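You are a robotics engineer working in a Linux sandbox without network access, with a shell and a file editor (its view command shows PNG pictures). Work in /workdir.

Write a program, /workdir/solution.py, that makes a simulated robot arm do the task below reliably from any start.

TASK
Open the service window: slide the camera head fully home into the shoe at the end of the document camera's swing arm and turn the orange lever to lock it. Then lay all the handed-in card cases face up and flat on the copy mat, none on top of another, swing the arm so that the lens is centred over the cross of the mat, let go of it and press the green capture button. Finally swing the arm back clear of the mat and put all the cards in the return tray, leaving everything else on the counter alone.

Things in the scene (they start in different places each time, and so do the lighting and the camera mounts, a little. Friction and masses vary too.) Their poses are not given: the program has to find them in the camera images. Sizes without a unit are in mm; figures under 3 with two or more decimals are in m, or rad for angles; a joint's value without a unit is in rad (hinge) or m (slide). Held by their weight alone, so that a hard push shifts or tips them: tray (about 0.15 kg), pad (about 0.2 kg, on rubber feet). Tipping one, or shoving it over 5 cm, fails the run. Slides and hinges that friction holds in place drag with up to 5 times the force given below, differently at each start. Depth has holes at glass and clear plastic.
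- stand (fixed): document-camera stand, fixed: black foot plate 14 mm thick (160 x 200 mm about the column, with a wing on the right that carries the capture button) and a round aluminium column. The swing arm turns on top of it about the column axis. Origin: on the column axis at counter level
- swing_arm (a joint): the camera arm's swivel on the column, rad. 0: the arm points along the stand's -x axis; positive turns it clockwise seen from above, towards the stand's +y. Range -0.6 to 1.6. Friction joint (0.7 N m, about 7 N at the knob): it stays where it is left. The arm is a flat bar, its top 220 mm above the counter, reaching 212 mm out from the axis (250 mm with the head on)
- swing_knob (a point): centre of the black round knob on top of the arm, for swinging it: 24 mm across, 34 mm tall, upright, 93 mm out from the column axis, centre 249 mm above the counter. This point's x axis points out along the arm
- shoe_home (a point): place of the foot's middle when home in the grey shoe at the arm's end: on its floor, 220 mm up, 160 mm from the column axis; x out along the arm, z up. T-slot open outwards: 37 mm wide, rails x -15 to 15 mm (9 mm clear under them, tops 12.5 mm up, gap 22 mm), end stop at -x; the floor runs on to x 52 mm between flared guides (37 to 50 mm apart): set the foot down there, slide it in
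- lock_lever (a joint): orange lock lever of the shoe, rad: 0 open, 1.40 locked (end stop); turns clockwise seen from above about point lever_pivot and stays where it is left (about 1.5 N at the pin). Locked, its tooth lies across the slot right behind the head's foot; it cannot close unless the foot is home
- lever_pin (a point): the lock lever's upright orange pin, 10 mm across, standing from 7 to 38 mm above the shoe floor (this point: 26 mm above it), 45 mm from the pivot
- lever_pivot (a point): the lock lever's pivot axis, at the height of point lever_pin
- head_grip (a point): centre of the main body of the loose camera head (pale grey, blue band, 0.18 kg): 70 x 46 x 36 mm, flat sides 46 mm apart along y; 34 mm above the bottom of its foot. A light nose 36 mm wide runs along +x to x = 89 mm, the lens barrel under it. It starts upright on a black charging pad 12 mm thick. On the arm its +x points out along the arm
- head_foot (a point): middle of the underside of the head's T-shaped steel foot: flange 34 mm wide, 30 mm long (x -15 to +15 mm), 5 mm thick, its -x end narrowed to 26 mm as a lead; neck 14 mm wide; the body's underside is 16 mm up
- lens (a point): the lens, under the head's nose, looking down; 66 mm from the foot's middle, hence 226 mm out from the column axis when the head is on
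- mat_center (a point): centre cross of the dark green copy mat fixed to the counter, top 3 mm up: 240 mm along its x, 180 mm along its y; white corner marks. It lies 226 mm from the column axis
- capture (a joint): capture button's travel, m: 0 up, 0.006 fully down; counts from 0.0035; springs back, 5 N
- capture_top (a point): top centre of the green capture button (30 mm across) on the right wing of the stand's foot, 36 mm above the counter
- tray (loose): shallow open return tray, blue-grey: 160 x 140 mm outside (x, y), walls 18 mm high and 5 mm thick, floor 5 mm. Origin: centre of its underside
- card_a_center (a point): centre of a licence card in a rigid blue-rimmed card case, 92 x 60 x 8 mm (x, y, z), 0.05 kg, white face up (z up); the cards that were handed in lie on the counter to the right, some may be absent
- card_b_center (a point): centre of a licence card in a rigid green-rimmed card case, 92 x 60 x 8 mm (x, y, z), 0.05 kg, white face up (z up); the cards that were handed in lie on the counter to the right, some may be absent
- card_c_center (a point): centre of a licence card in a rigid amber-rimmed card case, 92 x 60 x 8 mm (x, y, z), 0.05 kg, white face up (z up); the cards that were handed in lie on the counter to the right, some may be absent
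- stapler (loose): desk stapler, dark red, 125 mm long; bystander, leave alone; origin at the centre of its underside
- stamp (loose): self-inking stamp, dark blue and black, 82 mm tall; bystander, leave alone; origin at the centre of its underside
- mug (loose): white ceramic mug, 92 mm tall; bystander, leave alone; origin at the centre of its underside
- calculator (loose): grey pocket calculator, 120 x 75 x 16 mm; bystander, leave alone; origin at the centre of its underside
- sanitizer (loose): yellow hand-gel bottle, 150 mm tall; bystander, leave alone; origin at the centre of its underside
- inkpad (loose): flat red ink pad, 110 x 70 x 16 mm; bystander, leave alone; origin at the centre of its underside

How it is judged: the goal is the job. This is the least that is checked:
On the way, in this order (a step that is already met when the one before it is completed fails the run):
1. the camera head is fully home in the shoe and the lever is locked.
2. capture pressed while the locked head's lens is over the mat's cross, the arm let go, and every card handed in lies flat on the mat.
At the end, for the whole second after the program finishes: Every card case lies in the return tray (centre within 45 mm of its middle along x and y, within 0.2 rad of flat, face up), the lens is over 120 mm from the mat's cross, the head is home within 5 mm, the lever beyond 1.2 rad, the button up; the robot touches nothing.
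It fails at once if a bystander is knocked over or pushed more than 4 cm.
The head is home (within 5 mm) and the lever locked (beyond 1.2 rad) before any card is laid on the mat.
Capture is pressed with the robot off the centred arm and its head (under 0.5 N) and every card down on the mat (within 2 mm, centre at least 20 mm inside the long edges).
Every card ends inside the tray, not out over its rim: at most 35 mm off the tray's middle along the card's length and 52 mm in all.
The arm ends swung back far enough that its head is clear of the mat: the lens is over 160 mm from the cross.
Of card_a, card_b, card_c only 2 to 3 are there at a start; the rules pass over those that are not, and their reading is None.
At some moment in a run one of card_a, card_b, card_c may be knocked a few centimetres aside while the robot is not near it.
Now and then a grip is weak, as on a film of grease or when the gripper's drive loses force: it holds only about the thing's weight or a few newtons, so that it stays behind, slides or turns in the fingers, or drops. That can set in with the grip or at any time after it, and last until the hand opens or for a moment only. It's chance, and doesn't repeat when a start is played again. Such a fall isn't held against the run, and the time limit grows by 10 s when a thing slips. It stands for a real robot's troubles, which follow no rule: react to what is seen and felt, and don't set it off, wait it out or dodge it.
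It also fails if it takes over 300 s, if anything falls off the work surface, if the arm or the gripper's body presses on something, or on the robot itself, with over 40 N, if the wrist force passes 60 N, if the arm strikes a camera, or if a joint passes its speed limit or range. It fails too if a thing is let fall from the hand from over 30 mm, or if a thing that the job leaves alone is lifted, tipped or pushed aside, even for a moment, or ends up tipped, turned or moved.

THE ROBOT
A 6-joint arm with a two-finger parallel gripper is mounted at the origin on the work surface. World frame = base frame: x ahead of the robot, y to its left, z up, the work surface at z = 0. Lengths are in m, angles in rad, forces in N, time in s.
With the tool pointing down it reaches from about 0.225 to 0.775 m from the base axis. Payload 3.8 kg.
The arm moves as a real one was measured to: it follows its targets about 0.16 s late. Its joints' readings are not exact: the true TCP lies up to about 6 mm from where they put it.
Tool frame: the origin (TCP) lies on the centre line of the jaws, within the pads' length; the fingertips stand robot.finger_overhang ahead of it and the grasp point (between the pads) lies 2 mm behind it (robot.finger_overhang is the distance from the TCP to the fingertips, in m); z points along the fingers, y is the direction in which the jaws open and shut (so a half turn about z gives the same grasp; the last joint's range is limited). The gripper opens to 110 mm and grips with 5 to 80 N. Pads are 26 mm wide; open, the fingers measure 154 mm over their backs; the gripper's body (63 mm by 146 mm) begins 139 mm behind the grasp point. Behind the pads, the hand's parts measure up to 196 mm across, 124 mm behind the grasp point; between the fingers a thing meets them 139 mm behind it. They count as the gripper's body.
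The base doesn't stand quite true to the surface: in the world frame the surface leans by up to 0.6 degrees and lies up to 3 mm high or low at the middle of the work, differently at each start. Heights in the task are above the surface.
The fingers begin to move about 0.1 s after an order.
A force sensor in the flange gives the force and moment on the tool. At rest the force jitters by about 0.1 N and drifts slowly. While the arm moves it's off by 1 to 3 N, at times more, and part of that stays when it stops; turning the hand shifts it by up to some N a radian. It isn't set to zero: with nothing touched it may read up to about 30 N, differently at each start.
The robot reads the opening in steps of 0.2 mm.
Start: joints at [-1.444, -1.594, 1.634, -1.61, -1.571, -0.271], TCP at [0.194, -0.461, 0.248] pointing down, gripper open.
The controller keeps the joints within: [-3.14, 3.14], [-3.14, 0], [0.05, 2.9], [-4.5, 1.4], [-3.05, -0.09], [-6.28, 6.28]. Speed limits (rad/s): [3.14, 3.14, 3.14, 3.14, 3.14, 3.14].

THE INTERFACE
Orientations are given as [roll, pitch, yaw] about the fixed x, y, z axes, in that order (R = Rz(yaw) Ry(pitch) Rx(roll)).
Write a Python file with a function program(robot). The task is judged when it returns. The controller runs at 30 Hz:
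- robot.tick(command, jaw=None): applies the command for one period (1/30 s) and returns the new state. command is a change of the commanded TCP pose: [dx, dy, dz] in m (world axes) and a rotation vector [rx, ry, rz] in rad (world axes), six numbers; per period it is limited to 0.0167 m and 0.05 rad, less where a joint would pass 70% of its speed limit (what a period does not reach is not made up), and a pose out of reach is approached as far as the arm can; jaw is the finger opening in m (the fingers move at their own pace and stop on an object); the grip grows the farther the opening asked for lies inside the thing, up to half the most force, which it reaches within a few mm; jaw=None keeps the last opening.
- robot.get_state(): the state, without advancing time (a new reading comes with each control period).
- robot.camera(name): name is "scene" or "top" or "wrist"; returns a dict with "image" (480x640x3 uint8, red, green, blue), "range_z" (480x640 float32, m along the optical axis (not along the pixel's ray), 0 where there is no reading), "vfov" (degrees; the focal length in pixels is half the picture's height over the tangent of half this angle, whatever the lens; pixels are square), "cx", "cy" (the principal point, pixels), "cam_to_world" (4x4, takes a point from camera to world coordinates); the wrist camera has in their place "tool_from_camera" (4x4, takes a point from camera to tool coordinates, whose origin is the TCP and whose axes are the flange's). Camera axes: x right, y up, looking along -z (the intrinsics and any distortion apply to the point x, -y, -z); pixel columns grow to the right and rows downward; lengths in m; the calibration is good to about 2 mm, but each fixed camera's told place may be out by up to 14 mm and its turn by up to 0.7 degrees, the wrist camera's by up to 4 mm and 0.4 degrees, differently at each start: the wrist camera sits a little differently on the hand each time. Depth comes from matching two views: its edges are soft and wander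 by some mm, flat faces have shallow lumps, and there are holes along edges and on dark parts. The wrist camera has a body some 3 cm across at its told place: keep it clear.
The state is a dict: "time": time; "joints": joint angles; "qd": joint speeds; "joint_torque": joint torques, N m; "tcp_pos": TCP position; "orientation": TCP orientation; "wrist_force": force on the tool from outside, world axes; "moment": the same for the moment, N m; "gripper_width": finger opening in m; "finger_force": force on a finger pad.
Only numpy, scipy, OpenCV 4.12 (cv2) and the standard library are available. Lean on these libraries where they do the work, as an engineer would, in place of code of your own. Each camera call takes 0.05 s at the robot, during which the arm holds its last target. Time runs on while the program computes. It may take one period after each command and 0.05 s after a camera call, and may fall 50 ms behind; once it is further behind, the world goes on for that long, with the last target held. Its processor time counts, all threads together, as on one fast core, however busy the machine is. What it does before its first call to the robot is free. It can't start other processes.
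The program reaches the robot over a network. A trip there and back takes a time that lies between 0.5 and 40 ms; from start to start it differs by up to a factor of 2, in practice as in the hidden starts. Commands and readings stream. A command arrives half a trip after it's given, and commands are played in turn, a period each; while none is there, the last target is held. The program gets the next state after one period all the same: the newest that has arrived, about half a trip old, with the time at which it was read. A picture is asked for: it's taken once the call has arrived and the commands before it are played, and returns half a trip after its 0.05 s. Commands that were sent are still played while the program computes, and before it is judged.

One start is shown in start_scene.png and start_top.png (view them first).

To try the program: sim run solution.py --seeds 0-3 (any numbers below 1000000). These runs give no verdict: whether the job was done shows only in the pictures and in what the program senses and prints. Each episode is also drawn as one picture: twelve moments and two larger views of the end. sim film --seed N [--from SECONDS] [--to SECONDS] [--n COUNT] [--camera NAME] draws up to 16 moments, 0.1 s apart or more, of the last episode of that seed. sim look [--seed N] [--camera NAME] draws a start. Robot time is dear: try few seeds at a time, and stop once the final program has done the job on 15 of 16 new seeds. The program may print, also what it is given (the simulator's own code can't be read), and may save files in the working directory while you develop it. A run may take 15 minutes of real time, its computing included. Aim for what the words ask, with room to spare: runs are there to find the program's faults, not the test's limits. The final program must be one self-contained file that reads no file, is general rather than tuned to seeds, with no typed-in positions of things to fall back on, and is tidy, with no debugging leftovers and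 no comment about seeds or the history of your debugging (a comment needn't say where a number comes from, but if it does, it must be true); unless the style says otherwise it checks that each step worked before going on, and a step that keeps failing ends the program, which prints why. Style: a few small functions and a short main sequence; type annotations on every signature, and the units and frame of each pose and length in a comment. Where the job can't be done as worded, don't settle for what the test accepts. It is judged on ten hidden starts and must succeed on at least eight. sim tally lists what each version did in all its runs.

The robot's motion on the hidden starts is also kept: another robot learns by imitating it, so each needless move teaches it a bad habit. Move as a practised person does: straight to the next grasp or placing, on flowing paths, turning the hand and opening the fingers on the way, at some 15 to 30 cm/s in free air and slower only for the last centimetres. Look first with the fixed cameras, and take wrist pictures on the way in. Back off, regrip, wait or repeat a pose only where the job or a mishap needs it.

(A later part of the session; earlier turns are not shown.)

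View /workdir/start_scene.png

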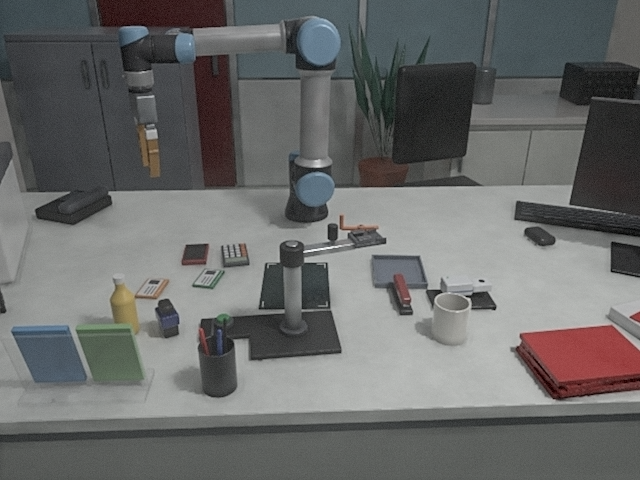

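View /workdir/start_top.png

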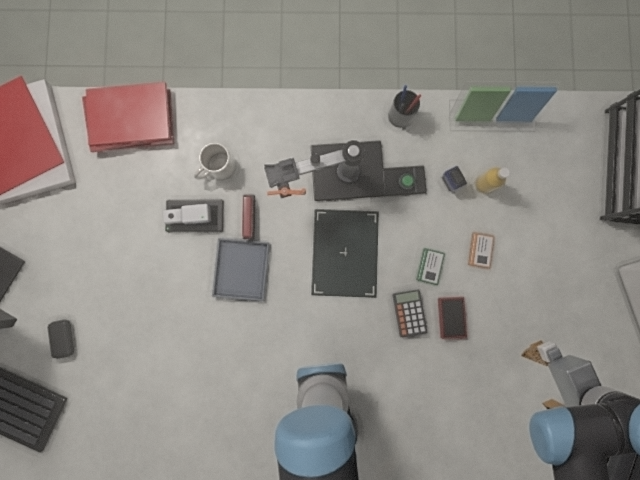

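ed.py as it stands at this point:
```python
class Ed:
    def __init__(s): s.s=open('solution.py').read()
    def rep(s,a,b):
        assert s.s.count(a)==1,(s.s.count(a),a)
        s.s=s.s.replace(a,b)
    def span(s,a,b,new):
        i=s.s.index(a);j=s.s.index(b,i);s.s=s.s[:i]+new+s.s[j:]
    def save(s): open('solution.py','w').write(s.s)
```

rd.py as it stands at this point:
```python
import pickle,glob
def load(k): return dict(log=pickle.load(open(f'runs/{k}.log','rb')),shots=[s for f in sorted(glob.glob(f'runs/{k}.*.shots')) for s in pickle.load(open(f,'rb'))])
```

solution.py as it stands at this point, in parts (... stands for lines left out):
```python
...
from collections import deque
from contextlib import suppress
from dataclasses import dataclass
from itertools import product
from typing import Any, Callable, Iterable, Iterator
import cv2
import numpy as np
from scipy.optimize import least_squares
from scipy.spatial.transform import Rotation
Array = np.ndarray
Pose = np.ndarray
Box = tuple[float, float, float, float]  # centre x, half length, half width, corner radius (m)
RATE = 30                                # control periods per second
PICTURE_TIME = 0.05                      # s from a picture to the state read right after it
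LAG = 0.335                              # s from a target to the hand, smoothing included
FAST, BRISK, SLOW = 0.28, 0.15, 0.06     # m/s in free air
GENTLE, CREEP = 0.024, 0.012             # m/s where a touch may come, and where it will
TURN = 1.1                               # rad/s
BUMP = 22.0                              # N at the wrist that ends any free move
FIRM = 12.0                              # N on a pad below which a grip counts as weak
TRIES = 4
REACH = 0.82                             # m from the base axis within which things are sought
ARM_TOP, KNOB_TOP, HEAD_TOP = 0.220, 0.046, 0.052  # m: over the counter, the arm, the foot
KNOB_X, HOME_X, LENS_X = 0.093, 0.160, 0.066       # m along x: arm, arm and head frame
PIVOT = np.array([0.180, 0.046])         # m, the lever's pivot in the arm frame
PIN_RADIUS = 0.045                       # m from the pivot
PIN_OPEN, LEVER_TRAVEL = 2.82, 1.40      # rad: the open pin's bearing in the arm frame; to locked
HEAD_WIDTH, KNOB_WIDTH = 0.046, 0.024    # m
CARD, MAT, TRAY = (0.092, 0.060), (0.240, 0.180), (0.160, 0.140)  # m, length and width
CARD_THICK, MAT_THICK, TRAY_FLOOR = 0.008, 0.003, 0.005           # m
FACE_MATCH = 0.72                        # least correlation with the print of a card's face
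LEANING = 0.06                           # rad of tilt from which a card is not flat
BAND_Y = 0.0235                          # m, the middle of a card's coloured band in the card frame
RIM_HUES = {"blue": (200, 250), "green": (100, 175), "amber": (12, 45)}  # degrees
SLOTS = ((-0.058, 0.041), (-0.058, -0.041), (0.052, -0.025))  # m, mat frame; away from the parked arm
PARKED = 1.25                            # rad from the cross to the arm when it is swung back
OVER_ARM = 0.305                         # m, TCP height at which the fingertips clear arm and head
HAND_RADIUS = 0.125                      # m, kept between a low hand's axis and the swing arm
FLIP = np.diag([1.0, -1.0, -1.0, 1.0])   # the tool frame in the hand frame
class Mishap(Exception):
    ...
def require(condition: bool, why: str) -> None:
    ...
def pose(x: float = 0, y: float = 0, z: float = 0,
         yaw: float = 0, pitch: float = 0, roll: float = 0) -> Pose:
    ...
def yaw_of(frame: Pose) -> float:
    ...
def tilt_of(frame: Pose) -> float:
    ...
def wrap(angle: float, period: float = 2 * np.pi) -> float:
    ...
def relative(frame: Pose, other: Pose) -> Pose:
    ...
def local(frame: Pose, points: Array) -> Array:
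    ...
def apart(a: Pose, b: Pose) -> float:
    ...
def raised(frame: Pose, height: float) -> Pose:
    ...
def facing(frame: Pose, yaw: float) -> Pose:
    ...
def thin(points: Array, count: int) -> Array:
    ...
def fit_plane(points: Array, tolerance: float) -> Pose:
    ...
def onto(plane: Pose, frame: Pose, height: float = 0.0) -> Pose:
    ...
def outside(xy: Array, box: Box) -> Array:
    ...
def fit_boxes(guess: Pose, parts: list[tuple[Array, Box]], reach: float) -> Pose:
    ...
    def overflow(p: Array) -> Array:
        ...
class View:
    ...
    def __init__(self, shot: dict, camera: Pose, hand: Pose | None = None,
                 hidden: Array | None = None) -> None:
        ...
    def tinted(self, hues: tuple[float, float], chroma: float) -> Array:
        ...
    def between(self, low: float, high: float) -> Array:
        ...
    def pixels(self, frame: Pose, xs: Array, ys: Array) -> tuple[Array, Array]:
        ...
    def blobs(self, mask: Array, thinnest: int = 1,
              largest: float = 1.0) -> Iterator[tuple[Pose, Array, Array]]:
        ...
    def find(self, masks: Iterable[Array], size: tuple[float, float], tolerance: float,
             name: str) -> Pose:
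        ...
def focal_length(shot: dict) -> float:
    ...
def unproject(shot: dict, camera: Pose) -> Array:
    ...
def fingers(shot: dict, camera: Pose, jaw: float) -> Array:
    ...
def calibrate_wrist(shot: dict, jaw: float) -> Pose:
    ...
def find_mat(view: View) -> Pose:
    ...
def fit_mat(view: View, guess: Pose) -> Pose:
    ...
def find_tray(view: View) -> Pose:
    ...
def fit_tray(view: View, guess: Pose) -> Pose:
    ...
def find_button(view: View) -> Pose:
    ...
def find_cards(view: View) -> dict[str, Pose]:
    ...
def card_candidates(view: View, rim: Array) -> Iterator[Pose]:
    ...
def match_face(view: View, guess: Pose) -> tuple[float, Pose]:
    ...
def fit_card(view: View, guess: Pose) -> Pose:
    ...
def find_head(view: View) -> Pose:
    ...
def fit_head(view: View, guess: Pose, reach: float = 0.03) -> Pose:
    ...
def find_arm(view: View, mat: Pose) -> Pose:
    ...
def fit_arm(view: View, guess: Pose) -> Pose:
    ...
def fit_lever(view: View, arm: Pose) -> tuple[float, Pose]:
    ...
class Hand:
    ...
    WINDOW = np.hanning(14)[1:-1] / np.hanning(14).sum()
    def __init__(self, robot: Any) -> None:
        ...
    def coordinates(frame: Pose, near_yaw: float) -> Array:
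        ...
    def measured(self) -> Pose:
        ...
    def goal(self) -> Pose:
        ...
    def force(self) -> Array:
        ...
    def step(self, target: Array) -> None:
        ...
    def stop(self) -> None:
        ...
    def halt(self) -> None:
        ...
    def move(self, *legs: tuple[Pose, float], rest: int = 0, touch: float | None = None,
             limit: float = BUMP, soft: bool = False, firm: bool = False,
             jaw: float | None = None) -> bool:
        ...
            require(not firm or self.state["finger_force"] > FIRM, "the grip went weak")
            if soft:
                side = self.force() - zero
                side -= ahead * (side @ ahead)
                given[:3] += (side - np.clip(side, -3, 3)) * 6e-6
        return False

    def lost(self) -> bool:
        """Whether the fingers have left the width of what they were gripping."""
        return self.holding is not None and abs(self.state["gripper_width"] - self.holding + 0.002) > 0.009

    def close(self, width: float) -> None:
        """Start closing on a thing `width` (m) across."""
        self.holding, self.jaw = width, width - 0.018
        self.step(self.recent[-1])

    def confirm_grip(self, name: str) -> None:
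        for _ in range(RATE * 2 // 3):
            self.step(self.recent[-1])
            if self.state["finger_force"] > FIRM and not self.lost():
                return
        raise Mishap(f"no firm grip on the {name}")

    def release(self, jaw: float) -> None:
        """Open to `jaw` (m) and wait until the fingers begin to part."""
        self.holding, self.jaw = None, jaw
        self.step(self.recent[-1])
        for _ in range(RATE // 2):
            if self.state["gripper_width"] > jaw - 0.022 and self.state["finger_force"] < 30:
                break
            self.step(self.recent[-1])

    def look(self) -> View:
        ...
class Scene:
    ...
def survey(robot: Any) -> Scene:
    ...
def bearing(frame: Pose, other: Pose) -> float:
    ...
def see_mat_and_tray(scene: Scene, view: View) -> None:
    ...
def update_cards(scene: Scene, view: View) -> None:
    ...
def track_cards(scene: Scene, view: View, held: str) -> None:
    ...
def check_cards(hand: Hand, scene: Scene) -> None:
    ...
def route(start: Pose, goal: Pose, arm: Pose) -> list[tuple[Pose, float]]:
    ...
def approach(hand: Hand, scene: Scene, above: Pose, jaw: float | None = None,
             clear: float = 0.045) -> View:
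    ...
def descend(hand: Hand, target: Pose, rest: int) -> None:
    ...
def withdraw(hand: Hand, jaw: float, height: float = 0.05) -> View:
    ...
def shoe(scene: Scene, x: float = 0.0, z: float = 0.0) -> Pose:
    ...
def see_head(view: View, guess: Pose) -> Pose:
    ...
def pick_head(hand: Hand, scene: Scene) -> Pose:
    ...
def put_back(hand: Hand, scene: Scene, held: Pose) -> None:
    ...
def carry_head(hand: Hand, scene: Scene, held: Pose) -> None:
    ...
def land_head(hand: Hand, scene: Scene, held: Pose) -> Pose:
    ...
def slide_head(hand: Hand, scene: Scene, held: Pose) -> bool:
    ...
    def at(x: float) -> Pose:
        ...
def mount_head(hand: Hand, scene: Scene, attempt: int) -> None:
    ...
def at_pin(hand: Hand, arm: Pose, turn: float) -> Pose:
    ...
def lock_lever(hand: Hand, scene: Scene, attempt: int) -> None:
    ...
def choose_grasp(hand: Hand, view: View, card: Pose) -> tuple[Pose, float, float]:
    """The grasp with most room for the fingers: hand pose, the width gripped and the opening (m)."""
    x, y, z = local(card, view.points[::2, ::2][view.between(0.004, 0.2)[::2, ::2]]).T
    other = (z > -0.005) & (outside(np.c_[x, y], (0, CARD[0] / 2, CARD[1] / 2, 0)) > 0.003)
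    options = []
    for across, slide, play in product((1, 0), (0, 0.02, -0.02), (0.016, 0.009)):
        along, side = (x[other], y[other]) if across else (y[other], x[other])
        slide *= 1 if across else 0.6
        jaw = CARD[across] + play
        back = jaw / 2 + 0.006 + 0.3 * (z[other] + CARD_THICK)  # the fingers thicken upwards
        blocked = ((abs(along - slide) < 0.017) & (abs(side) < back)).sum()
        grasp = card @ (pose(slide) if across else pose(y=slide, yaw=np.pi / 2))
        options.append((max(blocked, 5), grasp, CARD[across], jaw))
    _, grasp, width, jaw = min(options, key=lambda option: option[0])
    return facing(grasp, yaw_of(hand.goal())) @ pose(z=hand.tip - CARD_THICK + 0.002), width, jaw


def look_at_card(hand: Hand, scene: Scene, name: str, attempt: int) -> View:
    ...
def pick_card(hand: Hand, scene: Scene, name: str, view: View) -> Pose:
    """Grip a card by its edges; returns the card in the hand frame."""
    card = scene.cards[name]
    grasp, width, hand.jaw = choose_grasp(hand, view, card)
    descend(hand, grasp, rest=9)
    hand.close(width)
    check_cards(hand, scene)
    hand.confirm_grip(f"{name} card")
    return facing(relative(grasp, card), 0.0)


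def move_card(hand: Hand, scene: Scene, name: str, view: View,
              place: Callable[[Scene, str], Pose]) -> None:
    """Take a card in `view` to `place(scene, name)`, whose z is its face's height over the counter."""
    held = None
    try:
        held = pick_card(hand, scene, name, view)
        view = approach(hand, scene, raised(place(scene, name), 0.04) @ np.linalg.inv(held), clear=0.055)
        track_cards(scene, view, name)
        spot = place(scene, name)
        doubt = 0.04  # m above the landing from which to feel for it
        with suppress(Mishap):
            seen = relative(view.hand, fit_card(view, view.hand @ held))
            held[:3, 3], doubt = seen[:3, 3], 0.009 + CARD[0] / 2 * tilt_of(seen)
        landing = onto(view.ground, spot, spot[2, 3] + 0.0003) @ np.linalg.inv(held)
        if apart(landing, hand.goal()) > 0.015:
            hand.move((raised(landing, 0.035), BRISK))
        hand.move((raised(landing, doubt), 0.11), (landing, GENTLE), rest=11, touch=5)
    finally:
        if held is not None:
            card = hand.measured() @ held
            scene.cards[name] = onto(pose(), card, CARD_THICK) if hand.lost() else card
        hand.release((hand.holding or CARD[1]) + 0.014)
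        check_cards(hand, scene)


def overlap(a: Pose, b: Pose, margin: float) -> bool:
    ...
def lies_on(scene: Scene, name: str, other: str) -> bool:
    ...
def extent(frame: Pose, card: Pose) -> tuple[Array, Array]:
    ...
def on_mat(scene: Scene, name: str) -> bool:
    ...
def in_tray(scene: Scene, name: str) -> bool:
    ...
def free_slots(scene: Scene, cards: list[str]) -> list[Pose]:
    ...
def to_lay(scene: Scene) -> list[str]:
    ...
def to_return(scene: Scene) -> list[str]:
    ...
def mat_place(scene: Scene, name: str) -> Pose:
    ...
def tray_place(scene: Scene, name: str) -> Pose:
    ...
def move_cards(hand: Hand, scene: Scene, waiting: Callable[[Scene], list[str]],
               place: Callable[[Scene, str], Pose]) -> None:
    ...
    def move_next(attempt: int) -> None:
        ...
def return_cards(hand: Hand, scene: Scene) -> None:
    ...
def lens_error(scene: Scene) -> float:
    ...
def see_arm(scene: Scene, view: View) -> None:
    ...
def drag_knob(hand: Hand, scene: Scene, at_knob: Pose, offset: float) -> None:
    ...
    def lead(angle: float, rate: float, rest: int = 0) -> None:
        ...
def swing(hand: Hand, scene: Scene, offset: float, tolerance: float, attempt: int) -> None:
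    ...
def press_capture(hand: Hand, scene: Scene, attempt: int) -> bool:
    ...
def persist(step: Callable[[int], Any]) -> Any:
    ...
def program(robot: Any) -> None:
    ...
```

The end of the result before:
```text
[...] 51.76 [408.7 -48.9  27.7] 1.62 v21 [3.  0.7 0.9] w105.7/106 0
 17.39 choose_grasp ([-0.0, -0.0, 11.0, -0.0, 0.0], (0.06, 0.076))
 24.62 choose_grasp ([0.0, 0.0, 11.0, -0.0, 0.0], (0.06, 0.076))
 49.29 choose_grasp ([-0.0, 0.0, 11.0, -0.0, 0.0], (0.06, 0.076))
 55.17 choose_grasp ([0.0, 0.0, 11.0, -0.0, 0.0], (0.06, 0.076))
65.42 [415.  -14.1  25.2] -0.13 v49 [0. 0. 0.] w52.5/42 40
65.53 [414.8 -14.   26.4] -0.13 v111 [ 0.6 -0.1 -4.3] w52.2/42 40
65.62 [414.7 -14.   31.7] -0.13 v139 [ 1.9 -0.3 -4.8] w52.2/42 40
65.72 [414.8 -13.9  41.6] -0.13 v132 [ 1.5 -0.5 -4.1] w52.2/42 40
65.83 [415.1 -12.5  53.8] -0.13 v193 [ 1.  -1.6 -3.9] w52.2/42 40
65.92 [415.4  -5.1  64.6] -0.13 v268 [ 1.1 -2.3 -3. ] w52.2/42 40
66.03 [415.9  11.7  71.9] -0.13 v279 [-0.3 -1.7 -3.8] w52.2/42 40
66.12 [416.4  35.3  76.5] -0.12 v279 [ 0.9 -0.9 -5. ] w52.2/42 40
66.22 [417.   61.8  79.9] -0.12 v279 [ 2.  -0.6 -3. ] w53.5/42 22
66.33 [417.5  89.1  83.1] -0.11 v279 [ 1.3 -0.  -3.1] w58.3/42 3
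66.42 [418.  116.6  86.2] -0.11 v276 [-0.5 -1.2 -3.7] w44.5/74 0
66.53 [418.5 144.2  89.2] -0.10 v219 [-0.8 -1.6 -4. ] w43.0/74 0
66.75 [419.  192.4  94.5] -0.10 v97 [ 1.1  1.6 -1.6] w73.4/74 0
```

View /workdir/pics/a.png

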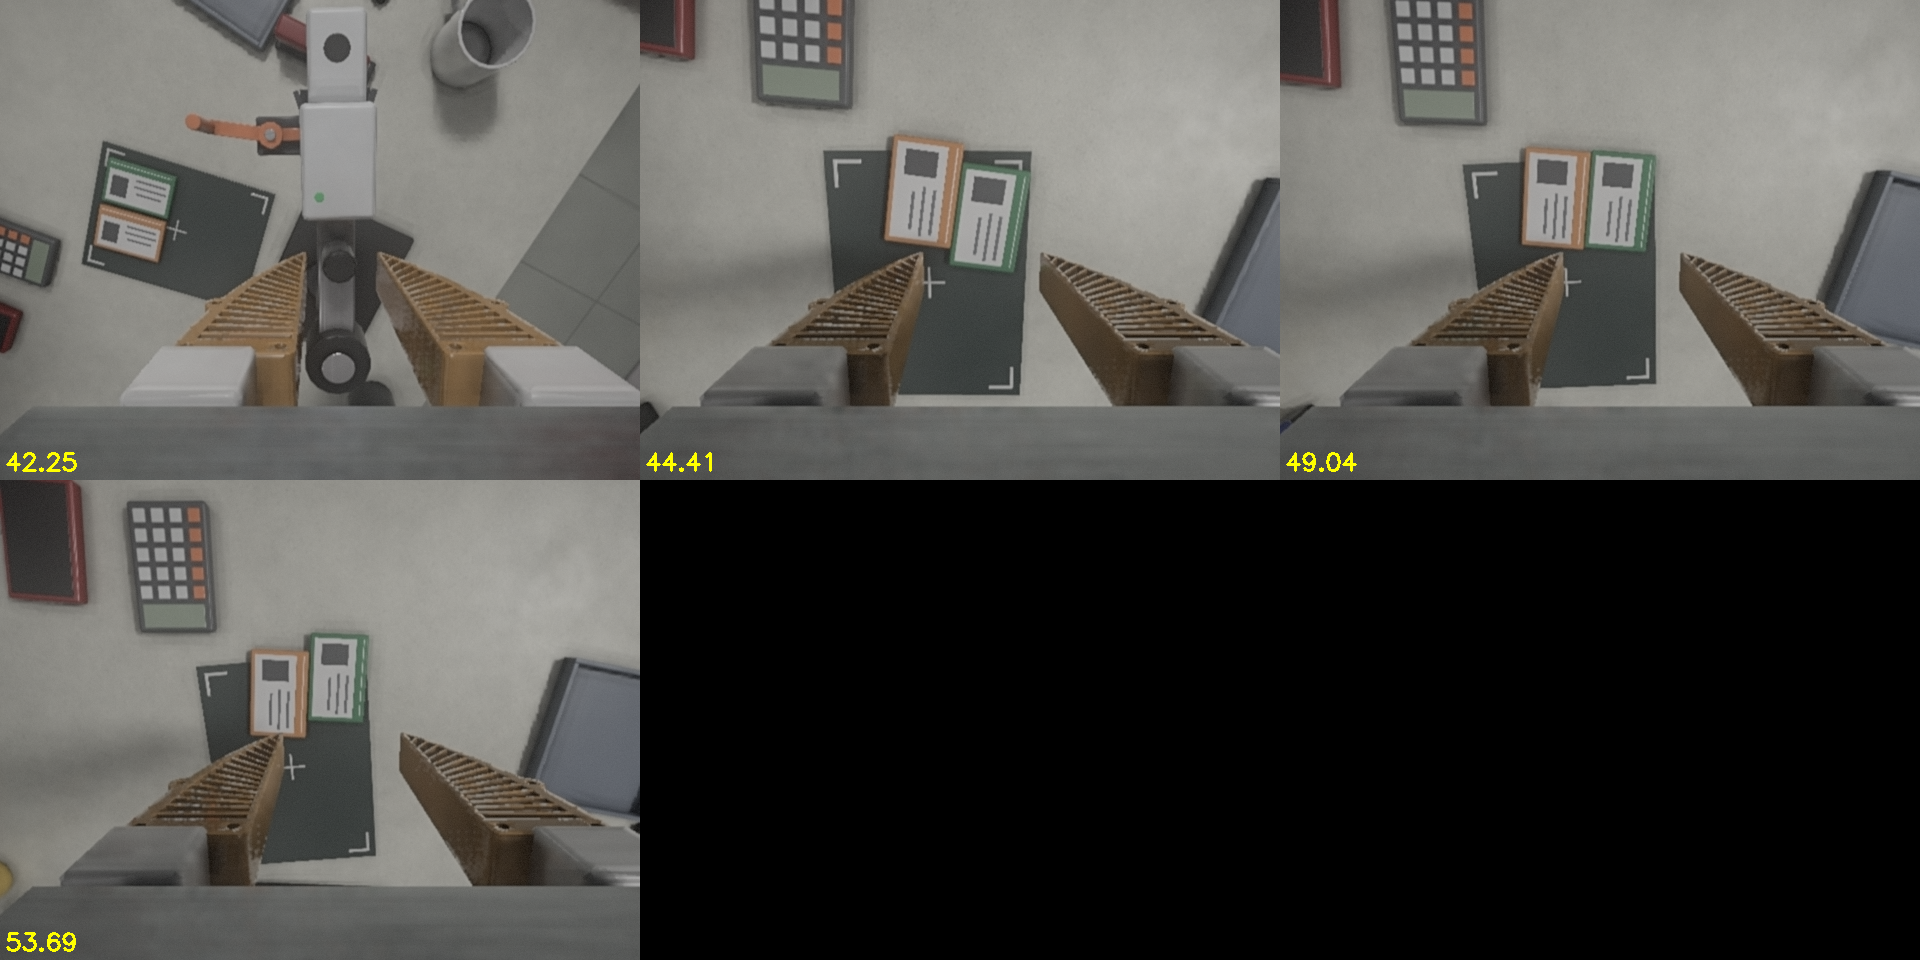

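```bash
cd /workdir; python3 - <<'E'
from ed import *
e=Ed()
e.span('    def lost','    def confirm_grip','''    def lost(self) -> bool:
        """Whether the fingers have closed on nothing, or been forced apart, while gripping."""
        width = self.state["gripper_width"]
        empty = width < self.jaw + 0.0012 and self.state["finger_force"] < 3
        return self.holding is not None and (empty or width > self.holding + 0.007)

    def close(self, width: float, squeeze: float = 0.012) -> None:
        """Start closing on a thing `width` (m) across, aiming `squeeze` (m) inside it."""
        self.holding, self.jaw = width, width - squeeze
        self.step(self.recent[-1])

''')
e.rep('''    descend(hand, grasp, rest=9)
    hand.close(width)
''','''    if abs(yaw_of(relative(grasp, hand.goal()))) > 0.5:
        hand.move((raised(grasp, 0.05), BRISK))
    descend(hand, grasp, rest=9)
    hand.close(width, squeeze=0.005)  # under a full grip the soft fingertips ride over the thin edge
''')
e.rep('return facing(relative(grasp, card), 0.0)','return relative(grasp, card)')
e.rep('CARD_THICK + 0.002), width','CARD_THICK + 0.0014), width')
e.rep('''        view = approach(hand, scene, raised(place(scene, name), 0.04) @ np.linalg.inv(held), clear=0.055)
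        track_cards(scene, view, name)
        spot = place(scene, name)
''','''        yaw = yaw_of(hand.goal() @ held)
        spot = facing(place(scene, name), yaw)
        view = approach(hand, scene, raised(spot, 0.04) @ np.linalg.inv(held), clear=0.055)
        track_cards(scene, view, name)
        spot = facing(place(scene, name), yaw)
''')
e.rep('''            if self.state["gripper_width"] > jaw - 0.022 and self.state["finger_force"] < 30:
''','''            if self.state["gripper_width"] > min(start + 0.0005, jaw - 0.001):
''')
e.rep('''        self.holding, self.jaw = None, jaw
        self.step(self.recent[-1])
''','''        self.holding, self.jaw, start = None, jaw, self.state["gripper_width"]
''')
e.save()
E
sed 's/product((1, 0), (0, 0.02/product((0, 1), (0, 0.02/' solution.py | cat - wrap.py > dev2.py; sim run dev2.py --seeds 9; cat > gr.py <<'E'
import rd,sys,numpy as np
for k in sys.argv[1:]:
    L=rd.load(k)['log'];out=[]
    for i in range(1,len(L)-25):
        if L[i][2]['finger_force']>8>=L[i-1][2]['finger_force']:
            s=L[i+4][2];s2=L[i+22][2];out.append('%.1f: %.1f/%.0f %.0fN->%.0fN fz%.0f'%(s['time'],s['gripper_width']*1e3,L[i][1]*1e3,s['finger_force'],s2['finger_force'],s['wrist_force'][2]-L[i-8][2]['wrist_force'][2]))
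    print(k,' | '.join(out))
E
python3 gr.py 0.4235
```

```text
seed 9: ran (64.99 s, 0.8 s of it while the program computed)
  peaks (forces smoothed over 0.04 s; joint_speed as a share of its limit): {'wrist_N': 25.63, 'joint_speed': 0.45}
  printed:
    Done: the cards are copied and in the tray.
    KEY 0.4235 ['[-2.2, 0.9, -0.1, 0.01, 0.001]', '1.42', 'lens off 0.2 mm', 'lens off 0.6 mm'] [] ["22.57('green',", "29.73('amber',", "54.14('green',", "62.12('amber',"]
seed 9 drawn, picture: /workdir/pics/film_41_9.png
1 run
0.4235 5.6: 44.1/34 40N->40N fz4 | 19.6: 88.9/87 40N->40N fz3 | 27.2: 88.9/87 40N->40N fz5 | 34.3: 21.0/12 40N->40N fz4 | 44.0: 21.0/12 40N->40N fz5 | 51.1: 88.7/87 40N->40N fz4 | 58.8: 88.9/87 40N->40N fz6
```

```bash
cd /workdir; sed -i 's/squeeze=0.005)  #/squeeze=0.004)  #/' solution.py
cat > inj.py <<'E'

_t=_Rec.tick; _INJ={'t0':None,'done':False}
def _tick(s,c,j=None):
    st=s.r.get_state()
    if not _INJ['done']:
        if _INJ['t0'] is None and st['finger_force']>30: _INJ['t0']=st['time']
        if _INJ['t0'] is not None:
            dt=st['time']-_INJ['t0']
            if j>.05 or dt>T0+DUR: _INJ['done']=True
            elif dt>T0: j=WEAK
    return _t(s,c,j)
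_Rec.tick=_tick
def move_cards(*a): raise Mishap('end of test')
E
run(){ (cat solution.py wrap.py; echo "T0,DUR,WEAK=$2"; cat inj.py) > dev_$1.py; sim run dev_$1.py --seeds $1; }
run 3 0.1,0.35,0.0462; run 5 0.6,9,0.0458; run 6 2.6,9,0.04585;  run 7 3.4,9,0.0462
```

```text
seed 3: ran (19.47 s)
  peaks (forces smoothed over 0.04 s; joint_speed as a share of its limit): {'wrist_N': 12.44, 'joint_speed': 0.34}
  printed:
    Trying again: the grip went weak
    Stopped: end of test
    KEY 0.4124 ['MISHAP the grip went weak', '[-1.8, -0.1, 0.2, -0.002, 0.002]', '1.38'] ['  6.12 carry_head MISHAP the grip went weak', '  6.12 mount_head MISHAP the grip went weak'] []
seed 3 drawn, picture: /workdir/pics/film_42_3.png
1 run
seed 5: ran (22.06 s, 0.15 s of it while the program computed)
  peaks (forces smoothed over 0.04 s; joint_speed as a share of its limit): {'wrist_N': 6.28, 'joint_speed': 0.34}
  printed:
    Trying again: the grip went weak
    Stopped: end of test
    KEY 0.4094 ['MISHAP the grip went weak', '[-2.7, 0.8, -0.2, -0.016, 0.003]', '1.36'] ['  8.48 carry_head MISHAP the grip went weak', '  8.48 mount_head MISHAP the grip went weak'] []
seed 5 drawn, picture: /workdir/pics/film_43_5.png
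1 run
seed 6: ran (16.07 s, 0.06 s of it while the program computed)
  peaks (forces smoothed over 0.04 s; joint_speed as a share of its limit): {'wrist_N': 4.6, 'joint_speed': 0.42}
  printed:
    Stopped: end of test
    KEY 0.4421 ['[0.7, 0.7, 0.1, 0.007, 0.003]', '1.42'] [] []
seed 6 drawn, picture: /workdir/pics/film_44_6.png
1 run
seed 7: ran (21.04 s, 0.12 s of it while the program computed)
  peaks (forces smoothed over 0.04 s; joint_speed as a share of its limit): {'wrist_N': 7.87, 'joint_speed': 0.34}
  printed:
    Trying again: the head is not home in the shoe
    Stopped: end of test
    KEY 0.3837 ['MISHAP the head is not home in the shoe', '[-1.9, 0.1, 0.2, 0.013, 0.005]', '1.38'] [' 11.00 mount_head MISHAP the head is not home in the shoe'] []
seed 7 drawn, picture: /workdir/pics/film_45_7.png
1 run
```

```bash
cd /workdir; cat > inj2.py <<'E'

_t=_Rec.tick; _S={'n':0,'on':False,'t0':0}
def _tick(s,c,j=None):
    st=s.r.get_state(); closed=j is not None and any(abs(j-w)<2e-4 for w in(.056,.012,.034))
    if closed and st['finger_force']>15 and not _S['on'] and (j!=.012 or st['gripper_width']>.018): _S.update(n=_S['n']+1,on=True,t0=st['time'])
    if not closed: _S['on']=False
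    if _S['on'] and _S['n'] in PLAN and st['time']-_S['t0']>PLAN[_S['n']][0]: j=PLAN[_S['n']][1]
    return _t(s,c,j)
_Rec.tick=_tick
E
(cat solution.py wrap.py; echo "PLAN={4:(1.0,.05)}"; cat inj2.py) > dev_a.py
# a released card: the wrapper opens briefly, then lets the program's own command through
sed -i 's/j=PLAN\[_S\[.n.\]\]\[1\]/j=PLAN[_S["n"]][1] if st["time"]-_S["t0"]<PLAN[_S["n"]][0]+PLAN[_S["n"]][2] else j/; s/PLAN={4:(1.0,.05)}/PLAN={4:(1.0,.05,9),8:(1.2,.064,.15)}/' dev_a.py; sim run dev_a.py --seeds 11; sed -n '95,520p' solution.py
```

```text
seed 11: ran (68.16 s, 0.92 s of it while the program computed)
  peaks (forces smoothed over 0.04 s; joint_speed as a share of its limit): {'wrist_N': 15.48, 'joint_speed': 0.35}
  printed:
    Letting go of the knob: the grip went weak
    Trying again: the arm did not swing to its place
    Trying again: the thing slipped out of the fingers
    Done: the cards are copied and in the tray.
    KEY 0.3966 ['[-2.1, 2.0, 0.0, 0.007, 0.002]', '1.38', 'MISHAP the arm did not swing to its plac', 'lens off 0.7 mm', 'lens off 0.5 mm'] [' 36.27 swing MISHAP the arm did not swing to its place', ' 59.78 move_card MISHAP the thing slipped out of the fingers'] ["22.04('green',", "29.48('blue',", "56.14('green',", '59.78MISHAP', "65.24('blue',"]
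seed 11 drawn, picture: /workdir/pics/film_46_11.png
1 run


def apart(a: Pose, b: Pose) -> float:
    """Level distance (m) between two origins."""
    return float(np.linalg.norm(a[:2, 3] - b[:2, 3]))


def raised(frame: Pose, height: float) -> Pose:
    return pose(z=height) @ frame


def facing(frame: Pose, yaw: float) -> Pose:
    """`frame` or its half turn, whichever points nearer to the world heading `yaw`."""
    return frame if np.cos(yaw_of(frame) - yaw) >= 0 else frame @ pose(yaw=np.pi)


def thin(points: Array, count: int) -> Array:
    return points[np.linspace(0, len(points) - 1, min(count, len(points))).astype(int)]


def fit_plane(points: Array, tolerance: float) -> Pose:
    """A frame on the plane that holds most of the points to within `tolerance` (m)."""
    require(len(points) > 30, "too few depth readings on a surface")
    points = thin(points, 700).astype(float)
    a, b, c = points[np.random.default_rng(0).integers(len(points), size=(3, 80))]
    normals = np.cross(b - a, c - a)
    normals /= np.linalg.norm(normals, axis=1, keepdims=True) + 1e-12
    near = abs(points @ normals.T - (a * normals).sum(1)) < tolerance
    on = near[:, np.argmax(near.sum(0) * (abs(normals[:, 2]) > 0.6))]
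    for _ in range(3):
        centre = points[on].mean(0)
        normal = np.linalg.eigh(np.cov(points[on].T))[1][:, 0]
        on = abs((points - centre) @ normal) < tolerance
    normal *= np.sign(normal[2])
    return pose(*centre, pitch=np.arctan2(normal[0], normal[2]), roll=-np.arcsin(normal[1]))


def onto(plane: Pose, frame: Pose, height: float = 0.0) -> Pose:
    """`frame` laid parallel to `plane`, `height` (m) above it."""
    inside = relative(plane, frame)
    return plane @ pose(*inside[:2, 3], height, yaw_of(inside))


def outside(xy: Array, box: Box) -> Array:
    """Distance (m) of points from a rounded box centred on the x axis; 0 inside it."""
    excess = abs(xy - (box[0], 0)) - np.subtract(box[1:3], box[3])
    return np.maximum(np.linalg.norm(np.maximum(excess, 0), axis=1) - box[3], 0)


def fit_boxes(guess: Pose, parts: list[tuple[Array, Box]], reach: float) -> Pose:
    """Slide and turn `guess` in its plane until each part's world points fill its box.

    Points farther than `reach` (m) from their box belong to something else.
    """
    clouds = []
    for points, box in parts:
        xy = local(guess, points)[:, :2].astype(float)
        gap = outside(xy, (box[0], box[1] - 0.006, box[2] - 0.006, 0.0))
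        clouds.append((thin(xy[(gap > 0) & (outside(xy, box) < reach)], 500), box))
    require(sum(len(xy) for xy, _ in clouds) > 30, "too few points to fit a shape")

    def overflow(p: Array) -> Array:
        turn = np.array([[np.cos(p[2]), -np.sin(p[2])], [np.sin(p[2]), np.cos(p[2])]])
        return np.concatenate([outside((xy - p[:2]) @ turn, box) for xy, box in clouds]) * 1000

    x, y, yaw = least_squares(overflow, np.zeros(3), loss="soft_l1", x_scale=(0.01, 0.01, 0.2),
                              ftol=1e-4, max_nfev=25).x
    return guess @ pose(x, y, yaw=yaw)


# ---------------------------------------------------------------- seeing

class View:
    """A picture as world points, heights over the counter, and colours relative to the counter."""

    def __init__(self, shot: dict, camera: Pose, hand: Pose | None = None,
                 hidden: Array | None = None) -> None:
        """For the wrist camera, `hand` is the hand's pose and `hidden` the pixels that show it."""
        self.hand, self.close = hand, hand is not None
        self.points = unproject(shot, camera)
        if self.close:
            self.points[hidden] = np.nan
        focal = focal_length(shot)
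        self.projection = np.array([[focal, 0, -shot["cx"], 0], [0, -focal, -shot["cy"], 0],
                                    [0, 0, -1, 0]]) @ np.linalg.inv(camera)
        sample, colours = self.points[::6, ::6], shot["image"][::6, ::6]
        low = abs(sample[..., 2]) < 0.04
        require(low.sum() > 100, "the counter is not in view")
        grey = colours.mean(2)
        counter = low & (grey > 0.7 * np.percentile(grey[low], 85))
        self.ground = fit_plane(sample[counter], 0.0012 if self.close else 0.005)
        self.height = local(self.ground, self.points)[..., 2]
        white = np.median(colours[counter], axis=0).astype(np.float32)
        self.hue, self.saturation, self.value = cv2.split(
            cv2.cvtColor(cv2.blur(shot["image"] / white, (3, 3)), cv2.COLOR_RGB2HSV))
        self.chroma = self.saturation * self.value

    def tinted(self, hues: tuple[float, float], chroma: float) -> Array:
        return (self.hue > hues[0]) & (self.hue < hues[1]) & (self.chroma > chroma)

    def between(self, low: float, high: float) -> Array:
        return (self.height > low) & (self.height < high)

    def pixels(self, frame: Pose, xs: Array, ys: Array) -> tuple[Array, Array]:
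        """The rows and columns at which a grid of spots (m) in the plane of `frame` appears."""
        x, y = (grid.ravel() for grid in np.meshgrid(xs, ys, indexing="ij"))
        spots = np.c_[x, y, np.ones_like(x)] @ (self.projection @ frame)[:, [0, 1, 3]].T
        u, v = np.rint(spots[:, :2] / spots[:, 2:]).astype(int).T
        rows, columns = self.value.shape
        return v.clip(0, rows - 1), u.clip(0, columns - 1)

    def blobs(self, mask: Array, thinnest: int = 1,
              largest: float = 1.0) -> Iterator[tuple[Pose, Array, Array]]:
        """Each patch's bounding rectangle (pose; length and width) and world points.

        Parts narrower than `thinnest` pixels and patches longer than `largest` (m) are left out.
        """
        if np.count_nonzero(mask) < 30:
            return
        image = cv2.morphologyEx(mask.view(np.uint8), cv2.MORPH_CLOSE, np.ones((3, 3), np.uint8))
        image = cv2.morphologyEx(image, cv2.MORPH_OPEN, np.ones((thinnest, thinnest), np.uint8))
        for contour in cv2.findContours(image, cv2.RETR_EXTERNAL, cv2.CHAIN_APPROX_SIMPLE)[0]:
            if cv2.contourArea(contour) < 30:
                continue
            u, v, width, height = cv2.boundingRect(contour)
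            window = np.s_[v:v + height, u:u + width]
            filled = cv2.fillPoly(np.zeros((height, width), np.uint8), [contour - (u, v)], 1)
            points = self.points[window][(filled > 0) & mask[window]]
            if np.ptp(points[:, 0]) > largest or np.ptp(points[:, 1]) > largest:
                continue
            flat = local(self.ground, points)
            centre, size, angle = cv2.minAreaRect(flat[:, :2] * 1000)
            yaw = wrap(np.radians(angle + 90 * (size[1] > size[0])), np.pi)
            frame = self.ground @ pose(*np.divide(centre, 1000), np.median(flat[:, 2]), yaw)
            yield frame, np.sort(size)[::-1] / 1000, points

    def find(self, masks: Iterable[Array], size: tuple[float, float], tolerance: float,
             name: str) -> Pose:
        """The patch that best matches `size` (m), trying masks until one is well within `tolerance`."""
        best, error = None, tolerance
        for mask in masks:
            for frame, extent, _ in self.blobs(mask, 5):
                if abs(extent - size).max() < error:
                    best, error = frame, abs(extent - size).max()
            if error < tolerance / 2:
                break
        require(best is not None, f"the {name} is not to be seen")
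        return best


def focal_length(shot: dict) -> float:
    """In pixels."""
    return len(shot["image"]) / 2 / np.tan(np.radians(shot["vfov"]) / 2)


def unproject(shot: dict, camera: Pose) -> Array:
    """Each pixel's point in the frame that `camera` is given in; NaN where there is no depth."""
    depth = np.where(shot["range_z"] > 0, shot["range_z"], np.float32(np.nan))
    rows, columns = depth.shape
    focal = focal_length(shot)
    right = ((np.arange(columns) - shot["cx"]) / focal).astype(np.float32)
    up = ((shot["cy"] - np.arange(rows)) / focal).astype(np.float32)[:, None]
    return cv2.transform(cv2.merge([right * depth, up * depth, -depth]), camera[:3])


def fingers(shot: dict, camera: Pose, jaw: float) -> Array:
    """The pixels of a wrist picture that show the hand, with their blurred edges.

    `camera` is in the hand frame and `jaw` is the opening (m).
    """
    x, y, z = cv2.split(unproject(shot, camera))
    hand = (z > 0.09) & (x > -0.04) | (z > -0.02) & (abs(x) < 0.016) & (abs(y) > jaw / 2 - 0.0015)
    return cv2.dilate(hand.astype(np.uint8), np.ones((7, 7), np.uint8)) > 0


def calibrate_wrist(shot: dict, jaw: float) -> Pose:
    """The wrist camera in the hand frame, shifted so that it sees the open fingers where they are."""
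    x, y, z = unproject(shot, shot["tool_from_camera"]).reshape(-1, 3).T  # tool frame
    inner = (abs(abs(y) - jaw / 2) < 0.006) & (abs(x - 0.002) < 0.006) & (abs(z + 0.04) < 0.03)
    dy = (np.median(y[inner & (y > 0)]) + np.median(y[inner & (y < 0)])) / 2
    depth_in_finger = abs(y - dy) - jaw / 2
    flank = (abs(depth_in_finger - 0.012) < 0.008) & (x < 0) & (abs(z + 0.065) < 0.035)
    dx = np.median(x[flank]) + 0.0118    # the flank that faces the camera is at x = -11.8 mm
    root = (abs(depth_in_finger - 0.006) < 0.003) & (abs(x - dx) < 0.005) & (abs(z + 0.106) < 0.009)
    dz = np.median(z[root]) + 0.1063     # the step at the finger's root is at z = -106.3 mm
    require(np.linalg.norm([dx, dy, dz]) < 0.009, "the wrist camera does not see the fingers")
    return FLIP @ pose(-dx, -dy, -dz) @ shot["tool_from_camera"]


def find_mat(view: View) -> Pose:
    dark = (view.value < 0.7) & view.between(-0.012, 0.015)
    masks = (dark & view.tinted((90, 210), chroma) for chroma in (0.015, 0.008, 0.03, 0.003))
    return onto(view.ground, view.find(masks, MAT, 0.02, "mat"))


def fit_mat(view: View, guess: Pose) -> Pose:
    mask = (view.value < 0.7) & view.between(0.0012, 0.006)
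    parts = [(view.points[::2, ::2][mask[::2, ::2]], (0, MAT[0] / 2 - 0.002, MAT[1] / 2 - 0.002, 0))]
    return fit_boxes(fit_boxes(onto(view.ground, guess), parts, 0.03), parts, 0.005)


def find_tray(view: View) -> Pose:
    low = view.between(-0.012, 0.035)
    masks = (low & view.tinted((200, 250), chroma) for chroma in (0.05, 0.035, 0.07, 0.025))
    return onto(view.ground, view.find(masks, TRAY, 0.015, "tray"))


def fit_tray(view: View, guess: Pose) -> Pose:
    mask = view.between(0.003, 0.022) & (view.value > 0.4) & (view.tinted((190, 260), 0.02))
    parts = [(view.points[::2, ::2][mask[::2, ::2]], (0, TRAY[0] / 2 - 0.001, TRAY[1] / 2 - 0.001, 0))]
    return fit_boxes(fit_boxes(onto(view.ground, guess), parts, 0.015), parts, 0.005)


def find_button(view: View) -> Pose:
    level = view.between(0.02, 0.05)
    masks = (level & view.tinted((100, 175), chroma) for chroma in (0.13, 0.08, 0.2))
    return view.find(masks, (0.03, 0.03), 0.01, "capture button")


def find_cards(view: View) -> dict[str, Pose]:
    """The cards that lie face up in view, by the colour of their rims."""
    level = view.between(0.005, 0.05) if view.close else view.between(-0.008, 0.04)
    cards = {}
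    for name, hues in RIM_HUES.items():
        for card in card_candidates(view, level & view.tinted(hues, 0.04)):
            with suppress(Mishap):
                cards[name] = fit_card(view, card) if view.close else onto(view.ground, card, CARD_THICK)
                break
    return cards


def card_candidates(view: View, rim: Array) -> Iterator[Pose]:
    """Card poses that fit a patch of `rim` pixels: the coloured band alone, or with more of the rim."""
    tint = np.where(rim, view.chroma, 0)
    off_mat = [] if view.close else [tint * (view.value > 0.52)]  # the mat is green too, but darker
    for image, chroma in product([tint, *off_mat], np.geomspace(0.3, 0.045, 8)):
        for patch, (length, width), _ in view.blobs(image > chroma, 7 if view.close else 3, 0.13):
            if abs(length - 0.09) < 0.01 and width < 0.068:
                inward = BAND_Y if width < 0.024 else (CARD[1] + 0.002 - width) / 2
                for turn in (0, np.pi):
                    score, card = match_face(view, patch @ pose(yaw=turn) @ pose(y=-inward))
                    band = view.pixels(card, np.linspace(-0.035, 0.035, 8), np.array([BAND_Y]))
                    if score > FACE_MATCH and rim[band].mean() > 0.6:
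                        yield card


def match_face(view: View, guess: Pose) -> tuple[float, Pose]:
    """How well (correlation) a white face with its dark photo shows near `guess`, and where."""
    step, search = 0.002, 3  # m between samples; samples to look either way
    face = np.ones((40, 20), np.float32)  # x from -39 mm and y from -24 mm in the card frame
    face[2:13, 3:17] = 0                  # the photo
    face[18:38, 8:18] = 0.8               # the text
    xs = -0.039 + step * np.arange(-search, face.shape[0] + search)
    ys = -0.024 + step * np.arange(-search, face.shape[1] + search)
    seen = view.value[view.pixels(guess, xs, ys)].reshape(len(xs), len(ys))
    _, score, _, (j, i) = cv2.minMaxLoc(cv2.matchTemplate(seen, face, cv2.TM_CCOEFF_NORMED))
    return score, guess @ pose((i - search) * step, (j - search) * step)


def fit_card(view: View, guess: Pose) -> Pose:
    """Refine a card's pose from the depth of its face, which has to be flat and uncovered."""
    points = view.points[::2, ::2][abs(view.points[::2, ::2, 2] - guess[2, 3]) < 0.03]
    face = fit_plane(points[outside(local(guess, points)[:, :2], (0, 0.04, 0.024, 0)) == 0], 0.0012)
    require(relative(view.ground, face)[2, 3] > 0.004, "that is the bare counter")
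    top = points[abs(local(face, points)[:, 2]) < 0.002]
    parts = [(top, (0, CARD[0] / 2 - 0.002, CARD[1] / 2 - 0.002, 0))]
    card = fit_boxes(onto(face, guess), parts, 0.007)
    spots = view.points[view.pixels(card, np.linspace(-0.04, 0.04, 9), np.linspace(-0.024, 0.024, 5))]
    require((abs(local(card, spots)[:, 2]) < 0.0025).mean() > 0.7, "the card is covered")
    return card


def find_head(view: View) -> Pose:
    """The loose head, upright on its pad or on the counter; the dark dot marks its nose."""
    tall = view.between(0.034, 0.08) & (view.chroma < 0.25)
    tall &= np.linalg.norm(view.points[..., :2], axis=2) < REACH
    masks = (tall & (view.value > pale) for pale in (0.8, 0.6, 0.45))
    frame = view.find(masks, (0.124, HEAD_WIDTH), 0.018, "camera head")
    xy = local(frame, view.points[tall])[:, :2]
    strip = (abs(xy[:, 1]) < 0.008) & (abs(abs(xy[:, 0]) - 0.04) < 0.01)
    shade = view.value[tall]
    if shade[strip & (xy[:, 0] < 0)].mean() < shade[strip & (xy[:, 0] > 0)].mean():
        frame = frame @ pose(yaw=np.pi)
    return frame @ pose(-0.027, 0, 0.006 - HEAD_TOP)


def fit_head(view: View, guess: Pose, reach: float = 0.03) -> Pose:
    """Refine the head's pose from the tops of its body and of its nose, 9 mm lower."""
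    level = (guess @ pose(z=HEAD_TOP))[2, 3]
    points = view.points[(view.chroma < 0.2) & (abs(view.points[..., 2] - level) < 0.045)]
    near = local(guess, points)
    body = (outside(near[:, :2], (0, 0.03, 0.02, 0)) < reach / 2) & (near[:, 2] > HEAD_TOP - 0.025)
    top = fit_plane(points[body], 0.001)
    drop = -local(top, points)[:, 2]
    parts = [(points[abs(drop) < 0.0025], (0, 0.033, 0.021, 0.002)),
             (points[abs(drop - 0.009) < 0.002], (0.06, 0.027, 0.016, 0.002))]
    parts[1] = (parts[1][0][local(guess, parts[1][0])[:, 0] > 0.04 + reach / 2], parts[1][1])
    head = fit_boxes(fit_boxes(onto(top, guess @ pose(z=HEAD_TOP)), parts, reach), parts, 0.005)
    body_xy = local(head, parts[0][0])[:, :2]
    body_xy = body_xy[outside(body_xy, parts[0][1]) < 0.005]
    require(len(body_xy) > 200 and abs(np.ptp(body_xy[:, 1]) - HEAD_WIDTH) < 0.008,
            "the camera head is not upright where it was expected")
    return head @ pose(z=-HEAD_TOP)


def find_arm(view: View, mat: Pose) -> Pose:
    """The swing arm: the long thing at its height near the mat, pointing to its orange lever."""
    high = view.between(ARM_TOP - 0.025, ARM_TOP + 0.06)
    high &= np.linalg.norm(view.points[..., :2] - mat[:2, 3], axis=2) < 0.38
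    orange = view.tinted((10, 35), 0.15)
    points = max((blob[2] for blob in view.blobs(high & ~orange)), key=len, default=None)
    require(points is not None and (high & orange).any(), "the swing arm is not to be seen")
    centre = points.mean(0)
    axis = np.linalg.eigh(np.cov(points[:, :2].T))[1][:, 1]
    axis *= np.sign(axis @ (np.median(view.points[high & orange], axis=0) - centre)[:2])
    frame = onto(view.ground, pose(*centre, np.arctan2(axis[1], axis[0])), ARM_TOP)
    frame = frame @ pose(np.percentile(local(frame, points)[:, 0], 1) + 0.024)
    x = local(frame, points)[:, 0]
    return fit_boxes(frame, [(points[x < 0.015], (0, 0.024, 0.024, 0.024)),
                             (points[abs(x - 0.08) < 0.04], (0.08, 0.06, 0.008, 0)),
                             (points[x > 0.14], (0.175, 0.034, 0.02, 0))], 0.012)


def fit_arm(view: View, guess: Pose) -> Pose:
    """Refine the arm's pose from its knob, bar, hub and (unless the head hides them) rails."""
    grey = view.between(ARM_TOP - 0.01, ARM_TOP + 0.06) & (view.chroma < 0.15)
    points, dark = view.points[grey], view.value[grey] < 0.6
    frame = onto(view.ground, guess, ARM_TOP)
    near = local(frame, points)
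    knob = points[dark & (abs(near[:, 2] - KNOB_TOP) < 0.004)
                  & (outside(near[:, :2], (KNOB_X - 0.01, 0.03, 0.035, 0.03)) == 0)]
    require(len(knob) > 50, "the swing knob is not to be seen")
    frame = frame @ pose(*np.median(local(frame, knob), axis=0)[:2] - (KNOB_X, 0))
    x, y, z = local(frame, points).T
    bar = (abs(z) < 0.005) & (x > 0.035) & (x < 0.13) & (abs(y) < 0.025)
    require(bar.sum() > 100, "the swing arm is not to be seen")
    floor = float(np.median(z[bar]))
    ledge = abs(z - floor - 0.0125) < 0.002
    parts = [(knob, (KNOB_X, 0.01, 0.01, 0.01)),
             (points[bar & (abs(z - floor) < 0.002)], (0.085, 0.08, 0.0115, 0)),
             (points[ledge & (x < 0.04)], (0, 0.025, 0.025, 0.025)),
             (points[ledge & (abs(x - HOME_X) < 0.012)], (HOME_X, 0.03, 0.0215, 0))]
    return fit_boxes(frame @ pose(z=floor), parts, 0.008)


def fit_lever(view: View, arm: Pose) -> tuple[float, Pose]:
    """The lever's turn (rad, 0 open) and the arm's pose, from where the pin stands about the column."""
    pin = view.tinted((10, 35), 0.1) & view.between(ARM_TOP + 0.033, ARM_TOP + 0.042)
    xy = local(arm, view.points[pin])[:, :2]
    xy = xy[np.linalg.norm(xy - PIVOT, axis=1) < PIN_RADIUS + 0.03]
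    require(len(xy) > 20, "the lock lever is not to be seen")
    x, y = np.median(xy, axis=0)
    turns = np.linspace(-0.2, LEVER_TRAVEL + 0.3, 96)
    path = complex(*PIVOT) + PIN_RADIUS * np.exp(1j * (PIN_OPEN - turns))
    best = np.argmin(abs(abs(path) - np.hypot(x, y)))
    return float(turns[best]), arm @ pose(yaw=np.arctan2(y, x) - np.angle(path[best]))


# ---------------------------------------------------------------- moving

class Hand:
    """Streams straight legs through a smoothing window, which rounds their corners and ends.

    Targets are kept as (x, y, z, yaw, pitch, roll) of the hand frame in the world.
    """
    WINDOW = np.hanning(14)[1:-1] / np.hanning(14).sum()

    def __init__(self, robot: Any) -> None:
        self.robot = robot
        self.state = robot.get_state()
        self.tip = robot.finger_overhang   # m from the TCP to the fingertips
        self.sent = self.measured()
        self.recent = deque([self.coordinates(self.sent, 0.0)] * len(self.WINDOW), len(self.WINDOW))
        self.forces = deque([self.state["wrist_force"]], 4)
        self.jaw = self.state["gripper_width"]
        self.holding: float | None = None  # m, the width of what is gripped
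        self.camera = calibrate_wrist(robot.camera("wrist"), self.jaw)

    @staticmethod
    def coordinates(frame: Pose, near_yaw: float) -> Array:
        yaw, pitch, roll = Rotation.from_matrix(frame[:3, :3]).as_euler("ZYX")
        return np.array([*frame[:3, 3], near_yaw + wrap(yaw - near_yaw), pitch, roll])

    def measured(self) -> Pose:
        return pose(*self.state["tcp_pos"], *self.state["orientation"][::-1]) @ FLIP

    def goal(self) -> Pose:
        return pose(*self.recent[-1])

    def force(self) -> Array:
        """The smoothed wrist force (N, world axes), bias included."""
        return np.mean(self.forces, axis=0)

    def step(self, target: Array) -> None:
        self.recent.append(target)
        command = pose(*self.WINDOW @ np.array(self.recent))
        turn = Rotation.from_matrix(command[:3, :3] @ self.sent[:3, :3].T).as_rotvec()
        self.state = self.robot.tick([*(command - self.sent)[:3, 3], *turn], self.jaw)
        self.sent = command
        self.forces.append(self.state["wrist_force"])

    def stop(self) -> None:
        """Drop the targets still in the window."""
        self.recent.extend([self.coordinates(self.sent, self.recent[-1][3])] * len(self.WINDOW))

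    def halt(self) -> None:
        """Stop, and also take back the commands that the lagging arm has yet to follow."""
        self.stop()
        for share in np.linspace(self.recent[-1][:3], self.state["tcp_pos"], int(
                np.linalg.norm(self.recent[-1][:3] - self.state["tcp_pos"]) / 0.008) + 2)[1:]:
            self.recent.extend([np.r_[share, self.recent[-1][3:]]] * len(self.WINDOW))
            self.step(self.recent[-1])

    def move(self, *legs: tuple[Pose, float], rest: int = 0, touch: float | None = None,
             limit: float = BUMP, soft: bool = False, firm: bool = False,
             jaw: float | None = None) -> bool:
        """Follow legs of (hand pose, m/s), then hold the last for `rest` periods.

        The opening changes to `jaw` (m) once the hand is away from where it started.
        Stops and returns True when a force of `touch` (N) opposes the last leg. A `soft` move gives
        way to forces across that leg. It is a mishap if the force jumps by more than `limit` (N),
        if what is held is lost, or if a grip that has to be `firm` weakens.
        """
        path = [self.recent[-1]]
        for frame, speed in legs:
            start, end = path[-1], self.coordinates(frame, path[-1][3])
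```

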